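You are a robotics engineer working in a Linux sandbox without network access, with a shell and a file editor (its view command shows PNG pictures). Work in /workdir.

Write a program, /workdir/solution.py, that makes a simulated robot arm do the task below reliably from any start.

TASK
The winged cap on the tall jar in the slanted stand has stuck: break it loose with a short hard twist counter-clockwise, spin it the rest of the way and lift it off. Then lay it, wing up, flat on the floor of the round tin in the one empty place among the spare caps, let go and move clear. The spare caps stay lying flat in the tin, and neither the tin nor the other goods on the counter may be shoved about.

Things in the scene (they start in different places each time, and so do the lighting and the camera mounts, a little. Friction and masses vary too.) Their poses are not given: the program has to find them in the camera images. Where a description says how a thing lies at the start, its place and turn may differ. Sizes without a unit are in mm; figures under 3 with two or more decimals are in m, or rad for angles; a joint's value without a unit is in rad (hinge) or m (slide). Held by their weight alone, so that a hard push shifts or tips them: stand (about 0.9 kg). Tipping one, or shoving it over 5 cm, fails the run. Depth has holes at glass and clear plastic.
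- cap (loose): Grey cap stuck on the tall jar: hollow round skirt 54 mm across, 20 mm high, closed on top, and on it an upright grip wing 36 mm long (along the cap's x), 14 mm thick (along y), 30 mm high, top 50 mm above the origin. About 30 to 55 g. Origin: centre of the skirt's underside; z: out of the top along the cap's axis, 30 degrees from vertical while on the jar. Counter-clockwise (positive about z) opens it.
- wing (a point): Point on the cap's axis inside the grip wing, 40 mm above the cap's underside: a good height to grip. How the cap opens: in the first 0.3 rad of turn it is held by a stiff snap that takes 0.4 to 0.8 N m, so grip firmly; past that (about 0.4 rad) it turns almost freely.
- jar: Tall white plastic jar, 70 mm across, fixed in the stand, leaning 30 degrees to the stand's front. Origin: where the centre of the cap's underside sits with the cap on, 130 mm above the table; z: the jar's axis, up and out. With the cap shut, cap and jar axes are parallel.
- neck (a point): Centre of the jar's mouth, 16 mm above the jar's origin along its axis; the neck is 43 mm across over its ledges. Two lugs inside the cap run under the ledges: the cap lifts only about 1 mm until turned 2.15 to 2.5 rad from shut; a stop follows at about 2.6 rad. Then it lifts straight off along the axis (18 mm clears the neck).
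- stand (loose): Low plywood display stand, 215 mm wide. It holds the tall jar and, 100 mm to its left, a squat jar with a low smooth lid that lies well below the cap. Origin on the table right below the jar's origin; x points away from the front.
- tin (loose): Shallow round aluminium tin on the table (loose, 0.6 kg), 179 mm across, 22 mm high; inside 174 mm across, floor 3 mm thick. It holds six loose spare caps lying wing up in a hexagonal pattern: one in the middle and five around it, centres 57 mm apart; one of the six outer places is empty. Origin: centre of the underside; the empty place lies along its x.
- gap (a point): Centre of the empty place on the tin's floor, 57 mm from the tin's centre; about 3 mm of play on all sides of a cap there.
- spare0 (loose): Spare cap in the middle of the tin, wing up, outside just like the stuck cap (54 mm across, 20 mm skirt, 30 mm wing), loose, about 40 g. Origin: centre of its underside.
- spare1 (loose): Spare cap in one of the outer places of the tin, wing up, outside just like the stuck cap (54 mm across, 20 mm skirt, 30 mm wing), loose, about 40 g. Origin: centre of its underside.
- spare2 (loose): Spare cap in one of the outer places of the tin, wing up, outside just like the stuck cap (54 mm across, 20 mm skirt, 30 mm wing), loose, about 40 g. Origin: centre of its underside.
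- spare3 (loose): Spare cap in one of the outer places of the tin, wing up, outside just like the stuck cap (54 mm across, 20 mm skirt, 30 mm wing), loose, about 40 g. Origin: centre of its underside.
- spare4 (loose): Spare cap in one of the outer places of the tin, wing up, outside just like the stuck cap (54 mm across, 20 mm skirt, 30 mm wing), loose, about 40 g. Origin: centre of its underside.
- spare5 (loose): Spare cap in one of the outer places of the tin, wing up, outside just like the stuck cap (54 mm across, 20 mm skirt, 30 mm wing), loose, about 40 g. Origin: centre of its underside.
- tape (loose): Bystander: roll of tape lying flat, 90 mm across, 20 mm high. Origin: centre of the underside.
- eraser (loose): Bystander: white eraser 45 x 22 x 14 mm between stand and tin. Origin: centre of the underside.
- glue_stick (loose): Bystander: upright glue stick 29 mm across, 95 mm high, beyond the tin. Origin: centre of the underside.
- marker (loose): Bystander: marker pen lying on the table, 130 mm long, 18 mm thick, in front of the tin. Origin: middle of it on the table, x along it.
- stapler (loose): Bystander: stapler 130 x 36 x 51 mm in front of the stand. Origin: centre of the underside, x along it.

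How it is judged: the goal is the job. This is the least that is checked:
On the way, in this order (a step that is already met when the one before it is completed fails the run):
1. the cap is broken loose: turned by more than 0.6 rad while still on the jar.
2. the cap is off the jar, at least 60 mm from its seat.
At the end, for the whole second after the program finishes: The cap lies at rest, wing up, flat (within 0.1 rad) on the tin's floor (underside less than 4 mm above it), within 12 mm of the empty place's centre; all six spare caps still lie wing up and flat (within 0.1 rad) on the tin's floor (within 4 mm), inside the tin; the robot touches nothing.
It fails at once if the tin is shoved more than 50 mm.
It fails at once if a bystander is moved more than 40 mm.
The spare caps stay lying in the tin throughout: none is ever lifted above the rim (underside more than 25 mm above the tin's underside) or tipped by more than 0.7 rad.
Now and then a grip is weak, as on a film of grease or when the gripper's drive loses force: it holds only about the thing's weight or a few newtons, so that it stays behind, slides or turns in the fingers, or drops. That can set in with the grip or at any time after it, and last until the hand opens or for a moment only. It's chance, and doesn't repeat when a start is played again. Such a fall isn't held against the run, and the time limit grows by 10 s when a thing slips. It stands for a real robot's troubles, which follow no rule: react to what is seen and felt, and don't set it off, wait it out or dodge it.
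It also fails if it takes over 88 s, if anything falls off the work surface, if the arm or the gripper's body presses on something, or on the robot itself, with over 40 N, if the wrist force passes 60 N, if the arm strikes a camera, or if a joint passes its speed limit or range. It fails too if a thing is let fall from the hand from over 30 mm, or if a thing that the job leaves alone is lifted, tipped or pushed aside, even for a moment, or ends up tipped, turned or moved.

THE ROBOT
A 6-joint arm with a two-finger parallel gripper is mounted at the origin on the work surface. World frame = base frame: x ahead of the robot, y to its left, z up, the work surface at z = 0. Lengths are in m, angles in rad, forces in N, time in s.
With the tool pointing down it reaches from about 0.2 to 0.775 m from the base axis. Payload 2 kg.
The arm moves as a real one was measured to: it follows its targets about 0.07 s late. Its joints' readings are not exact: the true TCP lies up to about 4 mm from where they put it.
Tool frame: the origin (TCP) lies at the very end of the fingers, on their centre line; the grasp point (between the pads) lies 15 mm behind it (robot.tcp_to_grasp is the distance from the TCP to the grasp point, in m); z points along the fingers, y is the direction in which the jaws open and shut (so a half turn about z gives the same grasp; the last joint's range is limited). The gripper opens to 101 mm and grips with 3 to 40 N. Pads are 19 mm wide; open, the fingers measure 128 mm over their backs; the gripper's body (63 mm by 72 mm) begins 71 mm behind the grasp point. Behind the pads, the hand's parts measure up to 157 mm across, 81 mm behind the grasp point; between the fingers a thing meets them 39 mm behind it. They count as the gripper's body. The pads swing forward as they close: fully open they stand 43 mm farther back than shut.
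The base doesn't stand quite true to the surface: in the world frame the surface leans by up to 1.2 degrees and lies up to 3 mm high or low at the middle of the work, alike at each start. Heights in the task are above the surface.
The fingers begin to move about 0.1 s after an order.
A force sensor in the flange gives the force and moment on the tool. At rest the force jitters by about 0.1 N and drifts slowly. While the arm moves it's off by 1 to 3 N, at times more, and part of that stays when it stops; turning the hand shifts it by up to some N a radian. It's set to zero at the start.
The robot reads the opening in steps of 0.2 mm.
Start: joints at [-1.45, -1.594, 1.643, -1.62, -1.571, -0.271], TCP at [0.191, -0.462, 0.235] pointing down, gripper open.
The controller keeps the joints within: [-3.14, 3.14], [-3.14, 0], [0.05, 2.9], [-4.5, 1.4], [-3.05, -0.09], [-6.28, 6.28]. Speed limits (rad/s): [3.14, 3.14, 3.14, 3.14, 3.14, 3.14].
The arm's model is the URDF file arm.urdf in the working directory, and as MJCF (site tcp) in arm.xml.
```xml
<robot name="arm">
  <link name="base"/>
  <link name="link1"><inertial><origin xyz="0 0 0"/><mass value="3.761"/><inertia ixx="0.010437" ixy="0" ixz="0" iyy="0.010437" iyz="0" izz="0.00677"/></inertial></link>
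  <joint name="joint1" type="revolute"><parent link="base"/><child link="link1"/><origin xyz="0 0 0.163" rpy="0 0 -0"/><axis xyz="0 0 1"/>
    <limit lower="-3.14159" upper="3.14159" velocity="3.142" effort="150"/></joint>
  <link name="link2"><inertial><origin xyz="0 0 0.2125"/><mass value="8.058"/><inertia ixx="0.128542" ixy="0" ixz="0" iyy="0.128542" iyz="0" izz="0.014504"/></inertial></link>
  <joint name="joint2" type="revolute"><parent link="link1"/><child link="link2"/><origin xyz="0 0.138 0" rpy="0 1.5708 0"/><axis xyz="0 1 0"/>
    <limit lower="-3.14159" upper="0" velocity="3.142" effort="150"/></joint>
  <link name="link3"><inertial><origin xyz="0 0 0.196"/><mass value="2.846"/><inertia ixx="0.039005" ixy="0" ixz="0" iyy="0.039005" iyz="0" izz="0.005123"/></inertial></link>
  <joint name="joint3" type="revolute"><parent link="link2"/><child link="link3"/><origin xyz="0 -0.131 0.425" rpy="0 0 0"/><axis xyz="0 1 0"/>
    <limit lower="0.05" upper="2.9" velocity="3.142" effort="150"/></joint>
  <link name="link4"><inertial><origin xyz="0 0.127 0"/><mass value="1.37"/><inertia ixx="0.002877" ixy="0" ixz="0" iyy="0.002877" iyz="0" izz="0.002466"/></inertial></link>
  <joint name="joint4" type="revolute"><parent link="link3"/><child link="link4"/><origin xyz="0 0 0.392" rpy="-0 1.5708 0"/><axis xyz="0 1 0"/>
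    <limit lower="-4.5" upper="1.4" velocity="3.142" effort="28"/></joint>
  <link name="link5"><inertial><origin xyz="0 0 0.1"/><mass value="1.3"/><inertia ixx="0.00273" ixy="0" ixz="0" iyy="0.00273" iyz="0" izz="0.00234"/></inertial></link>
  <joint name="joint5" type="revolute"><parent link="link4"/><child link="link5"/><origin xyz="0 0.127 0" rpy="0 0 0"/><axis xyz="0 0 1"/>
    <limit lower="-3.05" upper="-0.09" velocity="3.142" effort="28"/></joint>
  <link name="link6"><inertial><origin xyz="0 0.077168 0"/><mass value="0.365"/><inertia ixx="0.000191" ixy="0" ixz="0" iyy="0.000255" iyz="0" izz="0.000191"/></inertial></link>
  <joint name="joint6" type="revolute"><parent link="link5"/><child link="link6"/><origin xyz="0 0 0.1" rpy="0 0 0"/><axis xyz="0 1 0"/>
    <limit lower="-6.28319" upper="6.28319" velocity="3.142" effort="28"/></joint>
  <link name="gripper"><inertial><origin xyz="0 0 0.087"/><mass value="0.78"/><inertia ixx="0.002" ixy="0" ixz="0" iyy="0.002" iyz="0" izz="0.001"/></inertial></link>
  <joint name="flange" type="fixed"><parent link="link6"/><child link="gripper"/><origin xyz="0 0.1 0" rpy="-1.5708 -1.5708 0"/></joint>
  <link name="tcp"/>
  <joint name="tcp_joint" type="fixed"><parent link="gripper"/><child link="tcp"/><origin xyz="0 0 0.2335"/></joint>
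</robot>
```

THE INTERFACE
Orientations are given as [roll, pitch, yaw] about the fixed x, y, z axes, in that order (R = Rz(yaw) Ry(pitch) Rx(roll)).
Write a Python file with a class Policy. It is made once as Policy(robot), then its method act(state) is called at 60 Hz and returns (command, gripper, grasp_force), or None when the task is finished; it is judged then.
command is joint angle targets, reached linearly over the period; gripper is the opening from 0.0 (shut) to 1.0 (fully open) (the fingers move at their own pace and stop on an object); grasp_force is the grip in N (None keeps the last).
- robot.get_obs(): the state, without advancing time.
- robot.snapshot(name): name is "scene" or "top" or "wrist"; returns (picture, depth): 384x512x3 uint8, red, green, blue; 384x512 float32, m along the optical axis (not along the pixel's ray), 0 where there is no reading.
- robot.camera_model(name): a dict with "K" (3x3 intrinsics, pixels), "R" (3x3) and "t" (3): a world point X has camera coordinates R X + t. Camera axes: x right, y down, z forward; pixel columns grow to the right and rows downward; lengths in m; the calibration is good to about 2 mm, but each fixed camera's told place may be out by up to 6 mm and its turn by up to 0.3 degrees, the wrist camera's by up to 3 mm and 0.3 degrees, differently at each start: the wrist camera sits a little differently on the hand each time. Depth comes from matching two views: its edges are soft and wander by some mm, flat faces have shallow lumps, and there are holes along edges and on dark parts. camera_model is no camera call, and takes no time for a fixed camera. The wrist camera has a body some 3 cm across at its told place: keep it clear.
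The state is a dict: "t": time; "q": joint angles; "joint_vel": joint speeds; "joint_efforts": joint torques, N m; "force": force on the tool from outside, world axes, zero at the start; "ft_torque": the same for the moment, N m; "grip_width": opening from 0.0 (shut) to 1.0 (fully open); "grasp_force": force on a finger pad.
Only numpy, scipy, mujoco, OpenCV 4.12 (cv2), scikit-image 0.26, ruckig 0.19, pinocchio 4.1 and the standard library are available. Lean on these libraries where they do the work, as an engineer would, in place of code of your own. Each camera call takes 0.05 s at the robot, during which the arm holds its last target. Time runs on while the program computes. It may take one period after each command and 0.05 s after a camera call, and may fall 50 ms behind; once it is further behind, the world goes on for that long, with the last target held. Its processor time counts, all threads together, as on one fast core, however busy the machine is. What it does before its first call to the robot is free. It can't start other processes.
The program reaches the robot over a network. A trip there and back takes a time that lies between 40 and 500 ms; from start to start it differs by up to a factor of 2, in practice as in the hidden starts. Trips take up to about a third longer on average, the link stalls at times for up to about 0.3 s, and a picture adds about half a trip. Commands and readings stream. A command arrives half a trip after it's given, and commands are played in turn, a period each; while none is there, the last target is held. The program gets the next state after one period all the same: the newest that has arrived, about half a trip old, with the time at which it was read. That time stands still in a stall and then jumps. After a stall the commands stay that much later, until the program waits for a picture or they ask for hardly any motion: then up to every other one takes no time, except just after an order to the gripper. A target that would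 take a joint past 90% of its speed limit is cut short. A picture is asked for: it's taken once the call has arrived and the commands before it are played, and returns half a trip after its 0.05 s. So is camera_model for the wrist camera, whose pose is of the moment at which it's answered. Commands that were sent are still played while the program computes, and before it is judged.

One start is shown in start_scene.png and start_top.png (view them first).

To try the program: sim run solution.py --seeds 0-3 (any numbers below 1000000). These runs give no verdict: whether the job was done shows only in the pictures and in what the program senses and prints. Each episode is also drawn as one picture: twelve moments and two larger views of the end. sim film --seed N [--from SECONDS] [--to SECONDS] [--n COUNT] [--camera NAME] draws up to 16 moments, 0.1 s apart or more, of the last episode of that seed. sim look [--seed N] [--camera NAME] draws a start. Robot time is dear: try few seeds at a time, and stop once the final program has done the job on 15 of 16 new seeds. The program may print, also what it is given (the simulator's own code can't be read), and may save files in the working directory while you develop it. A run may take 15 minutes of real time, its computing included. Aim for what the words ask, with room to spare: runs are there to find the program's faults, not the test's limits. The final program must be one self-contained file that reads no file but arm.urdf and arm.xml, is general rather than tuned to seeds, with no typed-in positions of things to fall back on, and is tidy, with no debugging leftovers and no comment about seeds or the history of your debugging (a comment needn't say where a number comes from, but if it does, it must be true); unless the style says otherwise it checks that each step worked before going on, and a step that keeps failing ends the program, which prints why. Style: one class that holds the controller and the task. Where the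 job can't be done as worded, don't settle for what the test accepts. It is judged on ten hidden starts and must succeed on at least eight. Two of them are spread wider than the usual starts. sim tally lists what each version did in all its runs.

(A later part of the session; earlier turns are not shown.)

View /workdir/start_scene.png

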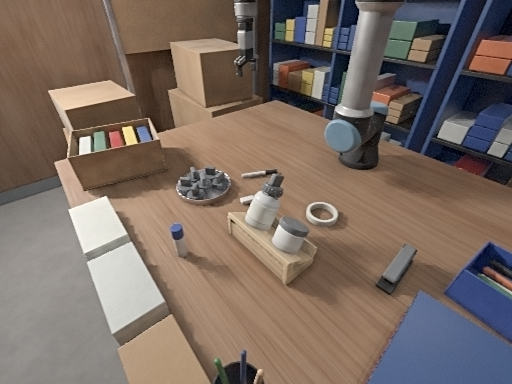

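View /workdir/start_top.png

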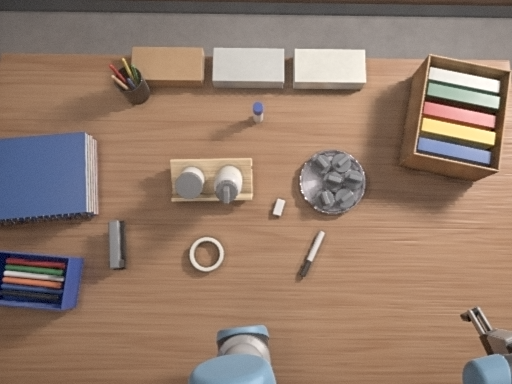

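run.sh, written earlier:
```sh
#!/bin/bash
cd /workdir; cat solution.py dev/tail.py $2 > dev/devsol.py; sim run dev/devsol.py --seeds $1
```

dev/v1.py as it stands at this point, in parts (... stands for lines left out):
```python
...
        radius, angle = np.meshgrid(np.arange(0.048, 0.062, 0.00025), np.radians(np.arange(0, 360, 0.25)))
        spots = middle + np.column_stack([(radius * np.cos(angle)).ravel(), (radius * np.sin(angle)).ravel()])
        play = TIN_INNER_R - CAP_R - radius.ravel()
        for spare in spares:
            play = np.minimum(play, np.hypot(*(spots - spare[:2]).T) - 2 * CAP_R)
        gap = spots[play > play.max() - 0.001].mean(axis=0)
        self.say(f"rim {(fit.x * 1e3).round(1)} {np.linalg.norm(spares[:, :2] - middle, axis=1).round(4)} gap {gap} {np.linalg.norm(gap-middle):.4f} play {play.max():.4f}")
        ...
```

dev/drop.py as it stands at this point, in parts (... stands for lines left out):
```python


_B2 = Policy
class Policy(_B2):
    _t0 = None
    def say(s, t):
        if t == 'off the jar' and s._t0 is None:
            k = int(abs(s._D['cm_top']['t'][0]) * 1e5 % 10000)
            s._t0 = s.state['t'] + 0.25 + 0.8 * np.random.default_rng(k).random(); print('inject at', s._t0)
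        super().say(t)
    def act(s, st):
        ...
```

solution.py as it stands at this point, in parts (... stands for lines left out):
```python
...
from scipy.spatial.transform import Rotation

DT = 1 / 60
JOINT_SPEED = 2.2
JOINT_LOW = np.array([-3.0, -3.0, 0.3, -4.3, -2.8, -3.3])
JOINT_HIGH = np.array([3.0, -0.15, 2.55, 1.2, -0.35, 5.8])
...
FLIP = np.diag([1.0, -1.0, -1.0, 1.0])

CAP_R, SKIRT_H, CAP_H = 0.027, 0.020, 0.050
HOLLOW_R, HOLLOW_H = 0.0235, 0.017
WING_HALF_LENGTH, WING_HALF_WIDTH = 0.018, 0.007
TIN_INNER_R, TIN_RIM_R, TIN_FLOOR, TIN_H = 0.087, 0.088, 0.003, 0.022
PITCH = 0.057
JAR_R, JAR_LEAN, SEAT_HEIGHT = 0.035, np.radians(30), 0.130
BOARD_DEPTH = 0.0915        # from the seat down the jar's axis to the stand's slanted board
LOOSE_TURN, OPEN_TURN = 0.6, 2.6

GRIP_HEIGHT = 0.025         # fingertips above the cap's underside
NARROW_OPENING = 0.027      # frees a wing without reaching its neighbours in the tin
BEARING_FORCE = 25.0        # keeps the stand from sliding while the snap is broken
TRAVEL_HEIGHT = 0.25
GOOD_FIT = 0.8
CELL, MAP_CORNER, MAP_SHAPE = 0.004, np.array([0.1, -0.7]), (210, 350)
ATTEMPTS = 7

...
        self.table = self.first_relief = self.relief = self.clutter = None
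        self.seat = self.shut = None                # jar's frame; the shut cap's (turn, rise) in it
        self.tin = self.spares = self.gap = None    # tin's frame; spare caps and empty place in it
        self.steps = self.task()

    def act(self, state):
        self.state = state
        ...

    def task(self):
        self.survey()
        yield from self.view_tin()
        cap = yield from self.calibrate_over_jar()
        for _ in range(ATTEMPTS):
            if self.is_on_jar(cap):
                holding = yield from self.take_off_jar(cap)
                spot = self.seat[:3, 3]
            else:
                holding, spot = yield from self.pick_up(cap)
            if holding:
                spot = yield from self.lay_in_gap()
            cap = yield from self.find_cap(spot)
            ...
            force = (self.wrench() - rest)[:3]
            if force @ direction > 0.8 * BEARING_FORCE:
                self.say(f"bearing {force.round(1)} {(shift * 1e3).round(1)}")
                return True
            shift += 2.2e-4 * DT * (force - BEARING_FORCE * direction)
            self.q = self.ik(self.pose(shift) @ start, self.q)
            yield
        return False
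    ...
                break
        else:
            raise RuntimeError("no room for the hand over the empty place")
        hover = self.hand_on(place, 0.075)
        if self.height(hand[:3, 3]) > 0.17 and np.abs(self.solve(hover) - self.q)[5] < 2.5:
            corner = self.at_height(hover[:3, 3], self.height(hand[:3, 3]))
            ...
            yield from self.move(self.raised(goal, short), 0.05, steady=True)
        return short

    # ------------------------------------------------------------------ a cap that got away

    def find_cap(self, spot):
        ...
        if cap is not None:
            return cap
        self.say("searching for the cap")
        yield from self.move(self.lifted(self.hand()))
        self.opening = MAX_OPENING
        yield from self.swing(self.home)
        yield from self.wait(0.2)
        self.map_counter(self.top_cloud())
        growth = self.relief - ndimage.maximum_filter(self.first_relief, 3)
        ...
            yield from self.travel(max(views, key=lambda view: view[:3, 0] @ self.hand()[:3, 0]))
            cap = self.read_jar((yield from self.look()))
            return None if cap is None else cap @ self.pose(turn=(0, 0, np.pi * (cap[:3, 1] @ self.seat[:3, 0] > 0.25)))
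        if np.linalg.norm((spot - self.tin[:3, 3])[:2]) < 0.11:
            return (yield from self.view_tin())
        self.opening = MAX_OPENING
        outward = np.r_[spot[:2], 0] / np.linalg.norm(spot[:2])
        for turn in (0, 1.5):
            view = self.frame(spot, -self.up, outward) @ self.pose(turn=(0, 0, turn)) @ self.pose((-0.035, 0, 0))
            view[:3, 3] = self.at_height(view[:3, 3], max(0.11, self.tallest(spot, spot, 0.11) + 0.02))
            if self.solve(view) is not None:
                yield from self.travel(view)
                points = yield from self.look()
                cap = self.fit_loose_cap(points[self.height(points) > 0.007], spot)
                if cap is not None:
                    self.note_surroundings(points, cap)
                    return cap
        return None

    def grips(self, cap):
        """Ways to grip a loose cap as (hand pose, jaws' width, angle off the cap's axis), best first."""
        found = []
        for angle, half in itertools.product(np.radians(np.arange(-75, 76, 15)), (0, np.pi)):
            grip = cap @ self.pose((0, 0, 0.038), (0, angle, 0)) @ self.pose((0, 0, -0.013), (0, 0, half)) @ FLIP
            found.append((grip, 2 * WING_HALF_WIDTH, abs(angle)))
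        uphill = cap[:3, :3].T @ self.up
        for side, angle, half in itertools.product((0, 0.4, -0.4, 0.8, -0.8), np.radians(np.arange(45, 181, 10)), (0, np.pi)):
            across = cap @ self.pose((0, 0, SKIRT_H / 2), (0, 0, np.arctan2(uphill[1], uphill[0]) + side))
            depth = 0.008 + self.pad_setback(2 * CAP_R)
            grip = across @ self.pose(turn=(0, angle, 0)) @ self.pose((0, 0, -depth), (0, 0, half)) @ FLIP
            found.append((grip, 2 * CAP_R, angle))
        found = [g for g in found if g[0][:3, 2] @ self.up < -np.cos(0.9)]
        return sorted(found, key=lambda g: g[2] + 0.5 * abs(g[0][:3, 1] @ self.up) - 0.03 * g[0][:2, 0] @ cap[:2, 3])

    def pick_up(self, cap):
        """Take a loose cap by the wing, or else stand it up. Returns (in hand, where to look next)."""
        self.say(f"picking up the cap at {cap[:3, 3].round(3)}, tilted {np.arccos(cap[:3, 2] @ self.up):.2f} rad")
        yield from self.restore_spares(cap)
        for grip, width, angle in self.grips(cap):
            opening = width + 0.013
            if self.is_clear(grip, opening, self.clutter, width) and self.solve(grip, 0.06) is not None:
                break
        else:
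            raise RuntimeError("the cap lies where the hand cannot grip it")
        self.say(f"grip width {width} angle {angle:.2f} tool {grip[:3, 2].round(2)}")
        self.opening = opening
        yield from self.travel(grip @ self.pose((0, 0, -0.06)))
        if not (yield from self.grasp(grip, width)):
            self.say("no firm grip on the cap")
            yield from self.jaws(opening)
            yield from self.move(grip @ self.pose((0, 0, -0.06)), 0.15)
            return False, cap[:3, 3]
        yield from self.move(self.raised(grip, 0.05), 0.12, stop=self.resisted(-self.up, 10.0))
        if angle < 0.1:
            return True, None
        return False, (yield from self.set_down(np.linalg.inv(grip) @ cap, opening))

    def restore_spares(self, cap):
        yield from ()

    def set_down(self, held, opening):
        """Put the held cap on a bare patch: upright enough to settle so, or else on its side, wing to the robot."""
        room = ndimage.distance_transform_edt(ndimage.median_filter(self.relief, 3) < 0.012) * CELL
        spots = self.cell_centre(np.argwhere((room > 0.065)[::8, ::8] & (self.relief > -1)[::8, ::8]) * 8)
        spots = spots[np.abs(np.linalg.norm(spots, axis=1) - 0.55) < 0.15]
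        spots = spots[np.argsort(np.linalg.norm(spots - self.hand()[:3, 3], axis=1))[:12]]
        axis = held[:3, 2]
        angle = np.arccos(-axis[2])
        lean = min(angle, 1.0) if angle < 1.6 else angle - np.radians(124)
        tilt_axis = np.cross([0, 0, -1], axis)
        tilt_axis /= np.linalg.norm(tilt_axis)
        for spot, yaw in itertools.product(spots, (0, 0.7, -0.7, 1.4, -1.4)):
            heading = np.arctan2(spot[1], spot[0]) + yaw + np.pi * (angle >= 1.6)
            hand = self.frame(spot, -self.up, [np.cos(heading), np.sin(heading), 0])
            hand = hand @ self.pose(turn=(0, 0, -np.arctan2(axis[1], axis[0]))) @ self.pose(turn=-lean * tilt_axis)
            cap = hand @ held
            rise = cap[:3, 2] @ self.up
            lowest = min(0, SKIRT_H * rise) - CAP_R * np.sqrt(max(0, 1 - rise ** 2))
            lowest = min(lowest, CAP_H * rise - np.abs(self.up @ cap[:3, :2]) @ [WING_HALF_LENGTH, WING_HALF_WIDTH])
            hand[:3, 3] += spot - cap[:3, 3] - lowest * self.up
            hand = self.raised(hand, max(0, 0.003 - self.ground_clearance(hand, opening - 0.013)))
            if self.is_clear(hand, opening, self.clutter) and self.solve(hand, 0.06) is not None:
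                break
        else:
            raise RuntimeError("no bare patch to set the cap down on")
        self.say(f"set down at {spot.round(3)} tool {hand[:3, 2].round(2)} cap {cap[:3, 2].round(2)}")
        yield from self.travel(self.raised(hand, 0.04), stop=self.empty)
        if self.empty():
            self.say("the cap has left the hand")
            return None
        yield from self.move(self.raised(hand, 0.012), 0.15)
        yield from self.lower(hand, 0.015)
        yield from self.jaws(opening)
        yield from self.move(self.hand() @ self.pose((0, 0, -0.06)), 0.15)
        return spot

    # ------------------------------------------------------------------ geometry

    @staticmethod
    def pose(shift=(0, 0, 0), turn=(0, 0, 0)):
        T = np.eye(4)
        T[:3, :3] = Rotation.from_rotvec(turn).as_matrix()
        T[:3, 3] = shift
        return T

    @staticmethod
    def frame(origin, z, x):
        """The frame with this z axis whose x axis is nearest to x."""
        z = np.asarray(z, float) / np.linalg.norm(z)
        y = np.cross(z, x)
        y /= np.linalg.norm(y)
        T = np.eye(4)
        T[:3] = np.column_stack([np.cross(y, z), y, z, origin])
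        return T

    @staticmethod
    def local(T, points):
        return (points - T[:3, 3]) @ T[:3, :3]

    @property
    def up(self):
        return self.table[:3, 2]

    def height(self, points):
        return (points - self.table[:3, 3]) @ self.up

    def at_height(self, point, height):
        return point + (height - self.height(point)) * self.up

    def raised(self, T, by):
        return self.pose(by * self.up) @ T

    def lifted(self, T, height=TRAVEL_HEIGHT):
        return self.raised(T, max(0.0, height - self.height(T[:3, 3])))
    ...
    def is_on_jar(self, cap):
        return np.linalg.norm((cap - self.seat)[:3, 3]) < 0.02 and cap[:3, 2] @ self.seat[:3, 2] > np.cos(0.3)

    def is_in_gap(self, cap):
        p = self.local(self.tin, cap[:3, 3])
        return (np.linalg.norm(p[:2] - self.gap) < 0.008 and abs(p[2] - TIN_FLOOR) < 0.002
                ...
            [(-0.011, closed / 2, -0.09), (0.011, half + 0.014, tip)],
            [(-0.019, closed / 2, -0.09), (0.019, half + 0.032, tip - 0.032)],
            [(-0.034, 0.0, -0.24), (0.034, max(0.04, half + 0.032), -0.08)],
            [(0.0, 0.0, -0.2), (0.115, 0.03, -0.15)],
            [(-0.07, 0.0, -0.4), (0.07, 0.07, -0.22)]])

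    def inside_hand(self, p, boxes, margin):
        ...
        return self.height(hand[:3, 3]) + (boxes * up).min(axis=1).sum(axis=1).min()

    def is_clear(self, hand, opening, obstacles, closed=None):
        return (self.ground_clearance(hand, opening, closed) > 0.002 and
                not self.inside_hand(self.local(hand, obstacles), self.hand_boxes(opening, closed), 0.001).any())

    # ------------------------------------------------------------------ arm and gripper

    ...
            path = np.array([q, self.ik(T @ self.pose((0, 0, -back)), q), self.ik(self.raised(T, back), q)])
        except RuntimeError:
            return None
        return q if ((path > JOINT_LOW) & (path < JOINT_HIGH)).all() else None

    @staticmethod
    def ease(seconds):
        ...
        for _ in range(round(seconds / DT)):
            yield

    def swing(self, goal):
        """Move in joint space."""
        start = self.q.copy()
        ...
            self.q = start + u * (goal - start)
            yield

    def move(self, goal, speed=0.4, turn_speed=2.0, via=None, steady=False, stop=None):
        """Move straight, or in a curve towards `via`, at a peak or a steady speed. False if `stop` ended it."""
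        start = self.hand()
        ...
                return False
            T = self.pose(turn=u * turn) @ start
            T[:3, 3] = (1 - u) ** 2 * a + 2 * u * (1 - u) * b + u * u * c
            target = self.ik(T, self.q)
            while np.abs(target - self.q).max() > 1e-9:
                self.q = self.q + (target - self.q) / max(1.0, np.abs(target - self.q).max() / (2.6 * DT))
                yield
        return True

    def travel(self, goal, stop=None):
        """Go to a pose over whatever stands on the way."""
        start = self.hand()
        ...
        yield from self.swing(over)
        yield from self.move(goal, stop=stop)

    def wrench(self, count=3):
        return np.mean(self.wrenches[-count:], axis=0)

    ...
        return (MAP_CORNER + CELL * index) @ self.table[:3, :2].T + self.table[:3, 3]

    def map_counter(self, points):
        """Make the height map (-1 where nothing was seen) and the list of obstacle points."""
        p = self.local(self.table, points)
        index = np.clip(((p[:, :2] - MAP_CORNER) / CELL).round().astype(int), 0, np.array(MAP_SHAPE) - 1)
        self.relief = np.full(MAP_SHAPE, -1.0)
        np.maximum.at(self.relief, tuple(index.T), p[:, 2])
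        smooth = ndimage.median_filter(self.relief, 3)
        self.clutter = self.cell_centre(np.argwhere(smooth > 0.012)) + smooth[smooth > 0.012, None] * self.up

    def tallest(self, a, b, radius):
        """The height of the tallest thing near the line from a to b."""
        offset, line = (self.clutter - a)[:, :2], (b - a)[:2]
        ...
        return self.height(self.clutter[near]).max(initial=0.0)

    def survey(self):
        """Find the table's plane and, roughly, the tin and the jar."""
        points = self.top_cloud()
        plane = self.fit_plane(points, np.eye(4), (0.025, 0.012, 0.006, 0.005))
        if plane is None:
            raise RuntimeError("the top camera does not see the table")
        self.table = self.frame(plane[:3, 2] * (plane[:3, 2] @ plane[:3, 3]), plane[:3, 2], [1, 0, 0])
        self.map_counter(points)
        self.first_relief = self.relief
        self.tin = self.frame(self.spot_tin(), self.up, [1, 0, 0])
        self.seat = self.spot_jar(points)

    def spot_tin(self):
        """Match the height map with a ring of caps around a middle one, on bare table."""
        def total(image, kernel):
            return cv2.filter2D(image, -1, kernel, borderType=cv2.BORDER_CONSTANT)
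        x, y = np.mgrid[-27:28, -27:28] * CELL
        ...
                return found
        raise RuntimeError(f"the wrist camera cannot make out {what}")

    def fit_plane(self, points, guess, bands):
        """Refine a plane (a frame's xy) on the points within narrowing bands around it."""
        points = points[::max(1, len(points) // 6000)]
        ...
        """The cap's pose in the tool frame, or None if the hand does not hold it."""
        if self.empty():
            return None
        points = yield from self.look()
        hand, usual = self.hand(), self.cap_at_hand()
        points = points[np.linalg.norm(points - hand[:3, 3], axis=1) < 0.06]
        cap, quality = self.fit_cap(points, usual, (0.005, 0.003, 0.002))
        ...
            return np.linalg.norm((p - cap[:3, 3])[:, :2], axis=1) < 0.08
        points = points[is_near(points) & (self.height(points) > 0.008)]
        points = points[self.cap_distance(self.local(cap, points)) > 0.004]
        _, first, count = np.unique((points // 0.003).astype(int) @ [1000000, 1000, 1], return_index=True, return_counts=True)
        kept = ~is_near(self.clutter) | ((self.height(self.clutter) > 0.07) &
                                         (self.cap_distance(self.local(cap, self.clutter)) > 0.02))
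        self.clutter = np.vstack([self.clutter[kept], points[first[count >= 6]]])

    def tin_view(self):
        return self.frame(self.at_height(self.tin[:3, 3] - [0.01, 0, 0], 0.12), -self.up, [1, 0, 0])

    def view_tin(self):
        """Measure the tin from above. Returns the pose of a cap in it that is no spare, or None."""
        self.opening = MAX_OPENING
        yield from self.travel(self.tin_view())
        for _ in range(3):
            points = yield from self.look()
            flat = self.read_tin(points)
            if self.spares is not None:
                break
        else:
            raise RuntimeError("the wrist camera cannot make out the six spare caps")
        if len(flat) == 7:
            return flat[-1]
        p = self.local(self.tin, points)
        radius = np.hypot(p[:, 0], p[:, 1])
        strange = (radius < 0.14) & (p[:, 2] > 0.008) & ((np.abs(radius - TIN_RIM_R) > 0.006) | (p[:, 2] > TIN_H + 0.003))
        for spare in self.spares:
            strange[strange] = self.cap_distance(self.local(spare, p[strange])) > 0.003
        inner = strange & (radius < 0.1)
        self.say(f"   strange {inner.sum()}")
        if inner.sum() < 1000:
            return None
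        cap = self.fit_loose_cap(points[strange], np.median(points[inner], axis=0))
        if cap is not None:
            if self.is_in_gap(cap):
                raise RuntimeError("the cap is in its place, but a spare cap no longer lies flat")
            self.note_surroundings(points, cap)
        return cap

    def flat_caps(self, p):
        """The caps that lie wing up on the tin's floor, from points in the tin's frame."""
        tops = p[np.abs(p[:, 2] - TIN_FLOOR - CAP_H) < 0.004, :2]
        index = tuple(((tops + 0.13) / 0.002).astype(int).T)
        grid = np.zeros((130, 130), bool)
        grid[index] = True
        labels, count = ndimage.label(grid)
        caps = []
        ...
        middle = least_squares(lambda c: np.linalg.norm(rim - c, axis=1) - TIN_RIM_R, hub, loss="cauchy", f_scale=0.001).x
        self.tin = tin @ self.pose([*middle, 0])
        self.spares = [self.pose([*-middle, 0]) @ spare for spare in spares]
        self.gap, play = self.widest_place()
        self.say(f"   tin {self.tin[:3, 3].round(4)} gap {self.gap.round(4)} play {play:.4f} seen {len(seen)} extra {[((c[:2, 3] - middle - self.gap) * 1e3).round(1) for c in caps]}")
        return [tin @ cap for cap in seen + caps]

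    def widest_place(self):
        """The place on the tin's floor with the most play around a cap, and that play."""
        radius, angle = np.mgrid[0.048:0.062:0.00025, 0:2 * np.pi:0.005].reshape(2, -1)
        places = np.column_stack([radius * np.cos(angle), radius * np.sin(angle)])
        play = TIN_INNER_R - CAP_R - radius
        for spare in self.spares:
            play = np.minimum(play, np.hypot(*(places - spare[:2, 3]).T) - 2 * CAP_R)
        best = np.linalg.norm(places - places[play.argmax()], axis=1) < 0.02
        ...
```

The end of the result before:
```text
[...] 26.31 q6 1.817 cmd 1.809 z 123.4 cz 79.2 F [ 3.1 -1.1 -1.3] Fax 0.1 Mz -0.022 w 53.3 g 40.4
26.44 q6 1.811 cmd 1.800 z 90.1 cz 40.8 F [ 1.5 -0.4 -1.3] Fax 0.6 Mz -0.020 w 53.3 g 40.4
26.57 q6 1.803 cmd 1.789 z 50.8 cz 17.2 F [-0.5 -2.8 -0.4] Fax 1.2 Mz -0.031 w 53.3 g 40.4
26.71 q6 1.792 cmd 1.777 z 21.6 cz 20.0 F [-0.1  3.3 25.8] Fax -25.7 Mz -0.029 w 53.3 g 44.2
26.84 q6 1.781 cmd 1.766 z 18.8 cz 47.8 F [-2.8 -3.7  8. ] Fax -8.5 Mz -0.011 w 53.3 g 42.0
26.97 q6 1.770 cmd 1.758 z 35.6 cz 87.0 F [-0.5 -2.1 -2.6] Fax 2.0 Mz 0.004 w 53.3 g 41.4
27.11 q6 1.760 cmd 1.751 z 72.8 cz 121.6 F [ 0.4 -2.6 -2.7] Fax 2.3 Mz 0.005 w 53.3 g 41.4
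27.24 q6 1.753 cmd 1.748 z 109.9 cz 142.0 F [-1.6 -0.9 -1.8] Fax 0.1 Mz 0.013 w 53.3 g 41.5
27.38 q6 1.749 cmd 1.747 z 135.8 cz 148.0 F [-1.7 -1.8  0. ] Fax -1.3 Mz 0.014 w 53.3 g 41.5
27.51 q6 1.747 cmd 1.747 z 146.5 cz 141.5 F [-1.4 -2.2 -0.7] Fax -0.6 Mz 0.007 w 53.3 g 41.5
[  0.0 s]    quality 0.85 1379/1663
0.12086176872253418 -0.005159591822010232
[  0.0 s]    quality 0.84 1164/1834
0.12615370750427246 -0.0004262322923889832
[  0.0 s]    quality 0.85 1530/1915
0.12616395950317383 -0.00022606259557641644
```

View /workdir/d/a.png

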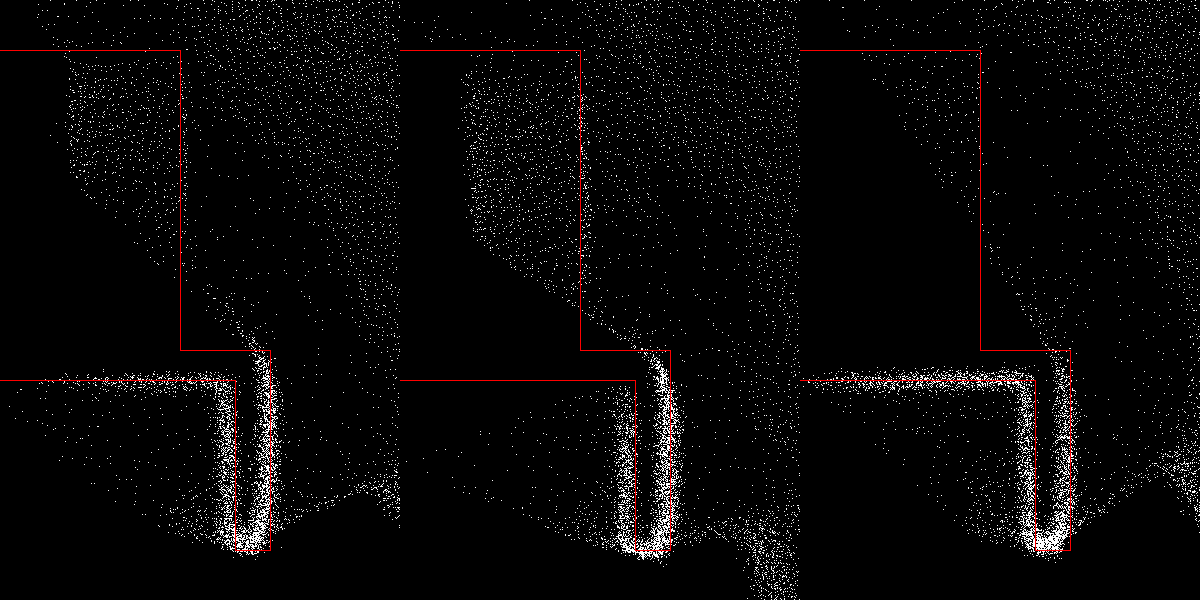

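```bash
cd /workdir; cat > dev/edit1.py <<'E'
import re
s=open('solution.py').read()
def rep(a,b):
    global s
    assert s.count(a)==1,(s.count(a),a)
    s=s.replace(a,b)
def between(a,b,new):
    global s
    i=s.index(a);j=s.index(b,i);s=s[:i]+new+s[j:]
rep("0.0235, 0.017","0.0225, 0.017")
rep("GOOD_FIT = 0.8\n","GOOD_FIT = 0.75\nLEAST_PLAY = 0.001\nMAX_GRIP_ANGLE = 1.6        # hand to cap axis, beyond which the cap cannot be stood up in one go\n")
rep("""        self.steps = self.task()
""","""        self.first_spares = self.play = None
        self.steps = self.task()
""")
rep("""        yield from self.view_tin()
        cap = yield from self.calibrate_over_jar()
        for _ in range(ATTEMPTS):
""","""        yield from self.view_tin()
        self.first_spares = self.spares
        cap = yield from self.calibrate_over_jar()
        for _ in range(ATTEMPTS):
            if self.play < LEAST_PLAY and not self.is_at_tin(cap[:3, 3]):
                yield from self.restore_spares()
""")
rep("""            else:
                holding, spot""","""            else:
                holding, spot""")
between("        hover = self.hand_on(place, 0.075)","    # ------------------------------------------------------------------ a cap that",'''        hover = self.hand_on(place, 0.065)
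        if self.height(hand[:3, 3]) > 0.17 and np.abs(self.reach(hover) - self.q)[5] < 2.5:
            corner = self.at_height(hover[:3, 3], self.height(hand[:3, 3]))
            yield from self.move(hover, 0.55, via=corner, stop=self.empty)
        else:
            yield from self.travel(hover)
        for tries_left in (2, 1, 0):
            held = yield from self.cap_in_hand()
            if held is None:
                self.say("the cap has left the hand")
                return None
            if held[2, 2] > -np.cos(0.4) or self.play < LEAST_PLAY or not tries_left:
                break
            place = self.frame((self.tin @ [*self.gap, TIN_FLOOR, 1])[:3], self.tin[:3, 2], (hover @ held)[:3, 0])
            down = place @ np.linalg.inv(held)
            corner = self.at_height(down[:3, 3], self.height(self.hand()[:3, 3]))
            yield from self.move(self.raised(down, SKIRT_H + 0.003), 0.15, via=corner)
            if (yield from self.lower(down, [(SKIRT_H - 0.003, 0.007), (0.002, 0.025), (-0.0007, 0.005)])) < 0.004:
                yield from self.jaws(NARROW_OPENING)
                yield from self.move(self.raised(self.hand(), 0.08), 0.2)
                return self.tin[:3, 3]
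            self.say("the cap caught on the way down: measuring again")
            yield from self.move(hover, 0.15)
            yield from self.move(hover @ self.pose((-0.05, 0, -0.03)))
            self.read_tin((yield from self.look()))
        self.say("the cap cannot go in like this: setting it down first")
        return (yield from self.set_down(self.plan_set_down(held, 2 * WING_HALF_WIDTH), NARROW_OPENING))

    def lower(self, goal, stages):
        """Descend on a goal in (height, speed) stages until something is touched. Returns the height reached."""
        yield from self.wait(0.2)
        touched = self.resisted(self.up, 3.5)
        for height, speed in stages:
            if (yield from self.move(self.raised(goal, height), speed, steady=True, stop=touched)):
                yield from self.wait(0.2)
            if touched():
                height = (self.fk(self.state["q"]) - goal)[:3, 3] @ self.up
                yield from self.move(self.raised(goal, height), 0.05, steady=True)
                break
        self.say(f"lowered {height:.4f}")
        return height

''')
rep("""        yield from self.move(self.lifted(self.hand()))
        self.opening = MAX_OPENING
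        yield from self.swing(self.home)
""","""        yield from self.move(self.lifted(self.hand()))
        self.opening = MAX_OPENING
        yield from self.swing(self.home)
""")
rep("""        if np.linalg.norm((spot - self.tin[:3, 3])[:2]) < 0.11:
            return (yield from self.view_tin())
""","""        if self.is_at_tin(spot):
            return self.cap_at_tin(*(yield from self.view_tin()))
""")
rep("""                points = yield from self.look()
                cap = self.fit_loose_cap(points[self""","""                points = yield from self.look()
                self.level_table(points)
                cap = self.fit_loose_cap(points[self""")
between("    def grips(self, cap):","    # ------------------------------------------------------------------ geometry",'''    def grips(self, cap):
        """The free and reachable grips on a loose cap as (hand pose, width, angle off its axis), best first."""
        found = []
        for angle, half in itertools.product(np.radians(np.arange(-75, 76, 15)), (0, np.pi)):
            grip = cap @ self.pose((0, 0, 0.038), (0, angle, 0)) @ self.pose((0, 0, -0.013), (0, 0, half)) @ FLIP
            found.append((grip, 2 * WING_HALF_WIDTH, abs(angle)))
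        uphill = cap[:3, :3].T @ self.up
        sides = np.arctan2(uphill[1], uphill[0]) + np.radians([0, 15, -15, 30, -30, 45, -45, 70, -70, 90, -90])
        for side, angle, beyond in itertools.product(sides, np.radians(np.arange(45, 181, 10)), (0.008, 0.001)):
            across = cap @ self.pose((0, 0, SKIRT_H / 2), (0, 0, side)) @ self.pose(turn=(0, angle, 0))
            grip = across @ self.pose((0, 0, -beyond - self.pad_setback(2 * CAP_R))) @ FLIP
            found += [(grip, 2 * CAP_R, angle), (grip * [-1, -1, 1, 1], 2 * CAP_R, angle)]
        def awkwardness(entry):
            grip, _, angle = entry
            return angle + 0.5 * abs(grip[:3, 1] @ self.up) - 0.03 * grip[:2, 0] @ cap[:2, 3]
        for grip, width, angle in sorted((g for g in found if g[0][:3, 2] @ self.up < -np.cos(0.9)), key=awkwardness):
            if self.is_clear(grip, width + JAW_PLAY, self.clutter, width) and self.solve(grip, 0.06) is not None:
                yield grip, width, angle

    def pick_up(self, cap):
        """Take a loose cap by the wing, or else stand it up. Returns (in hand, where to look next)."""
        self.say(f"picking up the cap at {cap[:3, 3].round(3)}, tilted {np.arccos(min(1, cap[:3, 2] @ self.up)):.2f} rad")
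        for grip, width, angle in self.grips(cap):
            plan = None if angle < 0.3 else self.plan_set_down(np.linalg.inv(grip) @ cap, width)
            if angle < 0.3 or plan is not None:
                break
        else:
            raise RuntimeError("the cap lies where the hand cannot grip it")
        self.say(f"grip width {width} angle {angle:.2f} tool {grip[:3, 2].round(2)}")
        self.opening = width + JAW_PLAY
        yield from self.travel(grip @ self.pose((0, 0, -0.06)))
        if not (yield from self.grasp(grip, width)):
            self.say("no firm grip on the cap")
            yield from self.jaws(width + JAW_PLAY)
            yield from self.move(self.hand() @ self.pose((0, 0, -0.06)), 0.15)
            return False, cap[:3, 3]
        if not (yield from self.move(self.raised(grip, 0.05), 0.1, stop=self.resisted(-self.up, 8.0))):
            self.say("the cap is wedged")
            yield from self.move(grip, 0.1)
            yield from self.jaws(width + JAW_PLAY)
            yield from self.move(grip @ self.pose((0, 0, -0.06)), 0.15)
            return False, cap[:3, 3]
        if plan is None:
            return True, None
        return False, (yield from self.set_down(plan, width + JAW_PLAY))

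    def plan_set_down(self, held, width):
        """A hand pose that puts the held cap on a bare patch, with that patch; None if there is none.

        The cap is put upright enough to settle so. If the grip does not allow that, it is laid on its side
        so that the next grip will.
        """
        axis = held[:3, 2]
        angle = np.arccos(-axis[2])
        upright = angle < MAX_GRIP_ANGLE
        leans = [a for a in (1.0, 0.85) if a > angle - 0.6] if upright else [angle - LYING_TILT]
        room = ndimage.distance_transform_edt(ndimage.median_filter(self.relief, 3) < 0.012) * CELL
        spots = self.cell_centre(np.argwhere(((room > 0.065) & (self.relief > -1))[::10, ::10]) * 10)
        spots = spots[np.abs(np.linalg.norm(spots, axis=1) - 0.55) < 0.15]
        spots = spots[np.argsort(np.linalg.norm(spots - self.hand()[:3, 3], axis=1))[:20]]
        for lean, spot, yaw in itertools.product(leans, spots, (0.8, -0.8, 1.5, -1.5, 0)):
            heading = np.arctan2(spot[1], spot[0]) + yaw + np.pi * (not upright)
            hand = self.frame(spot, -self.up, [np.cos(heading), np.sin(heading), 0])
            hand = hand @ self.pose(turn=(0, min(lean, angle), 0)) @ self.pose(turn=(0, 0, -np.arctan2(axis[1], axis[0])))
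            cap = hand @ held
            x, y, z = self.up @ cap[:3, :3]
            lowest = min(min(0, SKIRT_H * z) - CAP_R * np.hypot(x, y),
                         CAP_H * z - abs(x) * WING_HALF_LENGTH - abs(y) * WING_HALF_WIDTH)
            hand[:3, 3] += spot - cap[:3, 3] - lowest * self.up
            if self.is_clear(hand, width + JAW_PLAY, self.clutter, width) and self.solve(hand, 0.06) is not None:
                if upright or next(self.grips(hand @ held), (0, 0, np.pi))[2] < MAX_GRIP_ANGLE:
                    return hand, spot
        return None

    def set_down(self, plan, opening):
        """Carry out a planned setting down. Returns where to look for the cap."""
        if plan is None:
            raise RuntimeError("no bare patch to set the cap down on")
        hand, spot = plan
        self.say(f"set down at {spot.round(3)} tool {hand[:3, 2].round(2)}")
        yield from self.travel(self.raised(hand, 0.03))
        if self.empty():
            self.say("the cap has left the hand")
            return None
        yield from self.move(self.raised(hand, 0.007), 0.1, stop=self.resisted(self.up, 6.0))
        yield from self.lower(hand, [(-0.004, 0.007)])
        yield from self.jaws(opening)
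        yield from self.move(self.hand() @ self.pose((0, 0, -0.06)), 0.15)
        return spot

    def restore_spares(self):
        """Slide back the spare caps that a falling cap has jostled into the empty place."""
        self.say("the spare caps have crowded the empty place: sliding them back")
        for _ in range(3):
            yield from self.view_tin()
            if self.play >= LEAST_PLAY:
                return
            gap = self.widest_place(self.first_spares)[0]
            spare, home = min(zip(self.spares, self.first_spares), key=lambda s: np.linalg.norm(s[0][:2, 3] - gap))
            grip = self.hand_on(self.tin @ spare, turn=np.pi * (spare[0, 0] < 0))
            self.opening = NARROW_OPENING
            yield from self.move(self.raised(grip, 0.05))
            if (yield from self.grasp(grip, 2 * WING_HALF_WIDTH)):
                slide = self.tin[:3, :2] @ (home - spare)[:2, 3]
                yield from self.move(self.pose(slide + 0.0005 * self.up) @ grip, 0.01, steady=True,
                                     stop=self.resisted(-slide / np.linalg.norm(slide), 4.0))
            yield from self.jaws(NARROW_OPENING)
            yield from self.move(self.raised(self.hand(), 0.08), 0.2)
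        yield from self.view_tin()
        if self.play < LEAST_PLAY:
            raise RuntimeError("the spare caps leave no room for the cap")

''')
rep("NARROW_OPENING = 0.027 ","JAW_PLAY = 0.013            # opening to spare around what is gripped\nNARROW_OPENING = 0.027 ")
rep("LOOSE_TURN, OPEN_TURN","LYING_TILT = np.radians(124)    # of a cap that rests on skirt and wing\nLOOSE_TURN, OPEN_TURN")
rep("""    def is_in_gap(""","""    def is_at_tin(self, point):
        return np.linalg.norm((point - self.tin[:3, 3])[:2]) < 0.11

    def is_in_gap(""")
rep("""        return (self.ground_clearance(hand, opening, closed) > 0.002 and
                not self.inside_hand(self.local(hand, obstacles), self.hand_boxes(opening, closed), 0.001).any())
""","""        if self.ground_clearance(hand, opening, closed) < 0.003:
            return False
        near = obstacles[((obstacles - hand[:3, 3]) ** 2).sum(axis=1) < 0.22 ** 2]
        return not self.inside_hand(self.local(hand, near), self.hand_boxes(opening, closed), 0.001).any()

    def arm_is_clear(self, q):
        \"\"\"Whether the wrist's joints and the hand's root stay above the table and the things on it.\"\"\"
        hand = self.fk(q)
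        for joint in [*self.data.xpos[4:], hand[:3, 3] - 0.17 * hand[:3, 2]]:
            if self.height(joint) < 0.25 and self.height(joint) - 0.075 < self.tallest(joint, joint, 0.085):
                return False
        return True
""")
rep("""            [(0.0, 0.0, -0.2), (0.115, 0.03, -0.15)],
            [(-0.07, 0.0, -0.4), (0.07, 0.07, -0.22)]])""","""            [(0.0, 0.0, -0.2), (0.115, 0.03, -0.15)]])""")
rep("""        return q if ((path > JOINT_LOW) & (path < JOINT_HIGH)).all() else None
""","""        return q if ((path > JOINT_LOW) & (path < JOINT_HIGH)).all() and self.arm_is_clear(q) else None

    def reach(self, T):
        q = self.solve(T)
        if q is None:
            raise RuntimeError(f"{T[:3, 3].round(3)} is out of reach")
        return q
""")
between("    def swing(self, goal):","    def move(self, goal",'''    def step_to(self, target):
        """Command joint angles, over several periods if one would be too fast."""
        start = self.q
        periods = int(np.abs(target - start).max() / (TOP_JOINT_SPEED * DT)) + 1
        for k in range(periods):
            self.q = start + (target - start) * (k + 1) / periods
            yield

    def swing(self, goal):
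        """Go to joint angles: the hand turns as in a joint-space move, and the TCP sweeps evenly round the base."""
        start = self.q
        ends = np.array([self.fk(q)[:3, 3] for q in (start, goal)])
        a, b = np.column_stack([np.hypot(*ends.T[:2]), np.arctan2(ends[:, 1], ends[:, 0]), ends[:, 2]])
        for u in self.ease(max(0.5, 1.875 * np.abs(goal - start).max() / JOINT_SPEED)):
            q = start + u * (goal - start)
            radius, bearing, z = a + u * (b - a)
            T = self.fk(q)
            T[:3, 3] = radius * np.cos(bearing), radius * np.sin(bearing), z
            yield from self.step_to(self.ik(T, q))

''')
rep("JOINT_SPEED = 2.2","JOINT_SPEED, TOP_JOINT_SPEED = 2.2, 2.6")
between("            target = self.ik(T, self.q)\n","        return True\n\n    def travel","            yield from self.step_to(self.ik(T, self.q))\n")
between("    def travel(self, goal, stop=None):","    def wrench(",'''    def travel(self, goal):
        """Go to a pose over whatever stands on the way."""
        start = self.hand()
        if np.linalg.norm((goal - start)[:3, 3]) > 0.03 or np.trace(start[:3, :3].T @ goal[:3, :3]) < 2:
            slanted = max(start[2, 2], goal[2, 2]) > -np.cos(0.4)
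            height = min(TRAVEL_HEIGHT, self.tallest(start[:3, 3], goal[:3, 3], 0.4 if slanted else 0.15) + 0.08)
            over = self.reach(self.lifted(goal, height))
            yield from self.move(self.lifted(start, height))
            yield from self.swing(over)
        yield from self.move(goal)

''')
between("        p = self.local(self.table, points)\n        index = np.clip","    def tallest(",'''        plane = self.fit_plane(points, np.eye(4), (0.025, 0.012, 0.006, 0.005))
        if plane is None:
            raise RuntimeError("the top camera does not see the table")
        self.table = self.frame(plane[:3, 2] * (plane[:3, 2] @ plane[:3, 3]), plane[:3, 2], [1, 0, 0])
        p = self.local(self.table, points)
        index = np.clip(((p[:, :2] - MAP_CORNER) / CELL).round().astype(int), 0, np.array(MAP_SHAPE) - 1)
        self.relief = np.full(MAP_SHAPE, -1.0)
        np.maximum.at(self.relief, tuple(index.T), p[:, 2])
        grown = ndimage.maximum_filter(ndimage.median_filter(self.relief, 3), 3)
        self.clutter = self.cell_centre(np.argwhere(grown > 0.012)) + grown[grown > 0.012, None] * self.up

''')
rep('''"""Make the height map (-1 where nothing was seen) and the list of obstacle points."""''','''"""Find the table's plane, the height map (-1 where nothing was seen) and the obstacle points."""''')
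rep('''        """Find the table's plane and, roughly, the tin and the jar."""
        points = self.top_cloud()
        plane = self.fit_plane(points, np.eye(4), (0.025, 0.012, 0.006, 0.005))
        if plane is None:
            raise RuntimeError("the top camera does not see the table")
        self.table = self.frame(plane[:3, 2] * (plane[:3, 2] @ plane[:3, 3]), plane[:3, 2], [1, 0, 0])
''','''        """Map the counter and find the tin and the jar roughly."""
        points = self.top_cloud()
''')
rep("""    def fit_plane(self""",'''    def level_table(self, points):
        """Shift the table's plane, and the obstacles on it, to the height at which the wrist camera sees it."""
        heights = self.height(points[np.linalg.norm((points - self.hand()[:3, 3])[:, :2], axis=1) < 0.18])
        heights = heights[np.abs(heights) < 0.014]
        if len(heights) > 5000:
            self.table = self.raised(self.table, np.median(heights))
            self.clutter = self.clutter + np.median(heights) * self.up

    @staticmethod
    def surfaces(points):
        """One point for each well filled 3 mm cube, which leaves out the stray points at depth edges."""
        cubes = (points // 0.003).astype(int) @ [1000000, 1000, 1]
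        _, first, count = np.unique(cubes, return_index=True, return_counts=True)
        return points[first[count >= 6]]

    def fit_plane(self''')
rep("""        _, first, count = np.unique((points // 0.003).astype(int) @ [1000000, 1000, 1], return_index=True, return_counts=True)
""","")
rep("points[first[count >= 6]]])","self.surfaces(points)])")
between("    def view_tin(self):","    def flat_caps(",'''    def view_tin(self):
        """Measure the tin from above. Returns the points and the flat caps that were seen."""
        self.opening = MAX_OPENING
        yield from self.travel(self.tin_view())
        for _ in range(3):
            points = yield from self.look()
            flat = self.read_tin(points)
            if flat:
                self.level_table(points)
                return points, flat
        raise RuntimeError("the wrist camera cannot make out the spare caps in the tin")

    def cap_at_tin(self, points, flat):
        """The pose of the cap that is in or on the tin and is no spare, or None."""
        if len(flat) == 7:
            cap = flat[-1]
        else:
            p = self.local(self.tin, points)
            radius = np.hypot(p[:, 0], p[:, 1])
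            on_rim = (np.abs(radius - TIN_RIM_R) < 0.004) & (p[:, 2] < TIN_H + 0.002)
            strange = (radius < 0.15) & (p[:, 2] > 0.008) & ~on_rim
            for spare in self.spares:
                strange[strange] = self.cap_distance(self.local(spare, p[strange])) > 0.0025
            bulk = self.surfaces(points[strange & (radius < 0.125)])
            self.say(f"   strange {len(bulk)}")
            cap = self.fit_loose_cap(points[strange], np.median(bulk, axis=0)) if len(bulk) > 80 else None
            if cap is None:
                return None
            if self.is_in_gap(cap) and len(flat) < 6:
                raise RuntimeError("the cap is in its place, but a spare cap no longer lies flat")
        if not self.is_in_gap(cap):
            self.note_surroundings(points, cap)
        return cap

''')
rep("self.gap, play = self.widest_place()","self.gap, self.play = self.widest_place(self.spares)")
rep("play {play:.4f} seen","play {self.play:.4f} seen")
rep("    def widest_place(self):","    @staticmethod\n    def widest_place(spares):")
rep("""        for spare in self.spares:
            play =""","""        for spare in spares:
            play =""")
open('solution.py','w').write(s)
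E
python dev/edit1.py; sed -i 's/0.25 + 0.8 \* np.random.default_rng(k).random()/TABLE.get(k, 0.3 + 2.0 * np.random.default_rng(k).random())/; s/^_B2 = Policy/_B2 = Policy\nTABLE = {1064: 0.45, 2192: 1.2, 3472: 1.0, 1186: 0.9}/' dev/drop.py
dev/run.sh 0-2,4 dev/drop.py | grep -v -e 'stand yaw' -e offset -e bearing -e broken -e opened
```

```text
seed 0: ran (21.92 s, 0.1 s of it while the program computed)
  peaks (forces smoothed over 0.04 s; joint_speed as a share of its limit): {'wrist_N': 25.51, 'joint_speed': 0.7}
  printed:
    [  1.6 s]    tin [ 0.593  -0.2194  0.0097] gap [ 0.0514 -0.0248] play 0.0030 seen 6 extra []
    [  3.9 s]    quality 0.96 1131/1616
    [  4.6 s]    quality 0.97 1268/1764
    [  7.7 s]    quality 0.96 1226/1697
    [ 12.0 s]    quality 0.98 1189/1686
    [ 14.8 s]    quality 0.98 998/1565
    inject at 16.6833
    [ 15.5 s] off the jar
    [ 17.2 s] the cap has left the hand
    [ 17.2 s] searching for the cap
    [ 18.9 s] spots [[0.649, -0.243, 0.037]] [121]
    [ 20.4 s]    tin [ 0.5959 -0.2186  0.0097] gap [ 0.0516 -0.0241] play 0.0032 seen 6 extra [array([1.1, 2.8])]
    [ 20.4 s] done: the cap lies flat among the six spare caps
    dump 2192
seed 1: ran (23.56 s, 0.1 s of it while the program computed)
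  peaks (forces smoothed over 0.04 s; joint_speed as a share of its limit): {'wrist_N': 28.27, 'joint_speed': 0.69}
  printed:
    [  1.7 s]    tin [ 0.5858 -0.1806  0.0082] gap [-0.0567 -0.0075] play 0.0027 seen 6 extra []
    [  3.8 s]    quality 0.96 1205/1744
    [  4.6 s]    quality 0.96 1259/1769
    [  7.7 s]    quality 0.98 1255/1714
    [ 12.9 s]    quality 0.97 1215/1774
    [ 15.8 s]    quality 0.97 992/1600
    inject at 17.5667
    [ 16.6 s] off the jar
    [ 18.1 s] the cap has left the hand
    [ 18.1 s] searching for the cap
    [ 19.7 s] spots [[0.531, -0.184, 0.028]] [122]
    [ 22.0 s]    tin [ 0.5887 -0.1821  0.0082] gap [-0.056  -0.0077] play 0.0033 seen 6 extra [array([ 3.8, -1. ])]
    [ 22.0 s] done: the cap lies flat among the six spare caps
    dump 3472
seed 2: ran (19.03 s, 0.1 s of it while the program computed)
  peaks (forces smoothed over 0.04 s; joint_speed as a share of its limit): {'wrist_N': 28.15, 'joint_speed': 0.7}
  printed:
    [  1.7 s]    tin [ 0.5214 -0.1525  0.0068] gap [-0.0309 -0.0481] play 0.0029 seen 6 extra []
    [  3.7 s]    quality 0.96 1166/1725
    [  4.5 s]    quality 0.96 1275/1754
    [  7.5 s]    quality 0.96 1255/1701
    [ 12.4 s]    quality 0.98 1169/1706
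    [ 15.2 s]    quality 0.98 978/1572
    inject at 16.8417
    [ 15.9 s] off the jar
    [ 17.4 s]    quality 0.67 544/1970
    [ 17.4 s] giving up: cannot see how the cap sits in the hand
    dump 1186
seed 4: ran (39.48 s, 0.31 s of it while the program computed)
  peaks (forces smoothed over 0.04 s; joint_speed as a share of its limit): {'wrist_N': 24.7, 'joint_speed': 0.71}
  printed:
    [  1.7 s]    tin [ 0.5597 -0.1038  0.0021] gap [-0.0492  0.0293] play 0.0027 seen 6 extra []
    [  3.8 s]    quality 0.95 1163/1661
    [  4.5 s]    quality 0.97 1300/1800
    [  7.6 s]    quality 0.96 1288/1750
    [ 12.5 s]    quality 0.97 1168/1727
    [ 15.3 s]    quality 0.98 971/1584
    inject at 16.4333
    [ 16.0 s] off the jar
    [ 16.9 s] the cap has left the hand
    [ 16.9 s] searching for the cap
    [ 18.6 s] spots [[0.296, 0.03, 0.022]] [130]
    [ 20.9 s]    quality 0.94 1636/1738
    [ 20.9 s] picking up the cap at [ 0.3    0.026 -0.002], tilted 0.00 rad
    [ 20.9 s] grip width 0.014 angle 0.00 tool [-0.   -0.02 -1.  ]
    [ 23.8 s] the cap is wedged
    [ 26.5 s]    quality 0.94 1615/1729
    [ 26.5 s] picking up the cap at [ 0.3    0.026 -0.002], tilted 0.00 rad
    [ 26.5 s] grip width 0.014 angle 0.00 tool [-0.   -0.02 -1.  ]
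    [ 31.7 s]    in hand [ 0.1 -0.  24.6] [ 0.009 -0.004 -1.   ] 0.98
    [ 35.3 s] lowered -0.0000
    [ 37.9 s]    tin [ 0.5618 -0.1037  0.0023] gap [-0.0493  0.029 ] play 0.0027 seen 6 extra [array([0.8, 1.8])]
    [ 37.9 s] done: the cap lies flat among the six spare caps
    dump 1064
seed 0 drawn, picture: /workdir/pics/film_24_0.png
seed 1 drawn, picture: /workdir/pics/film_24_1.png
seed 2 drawn, picture: /workdir/pics/film_24_2.png
seed 4 drawn, picture: /workdir/pics/film_24_4.png
4 run
```

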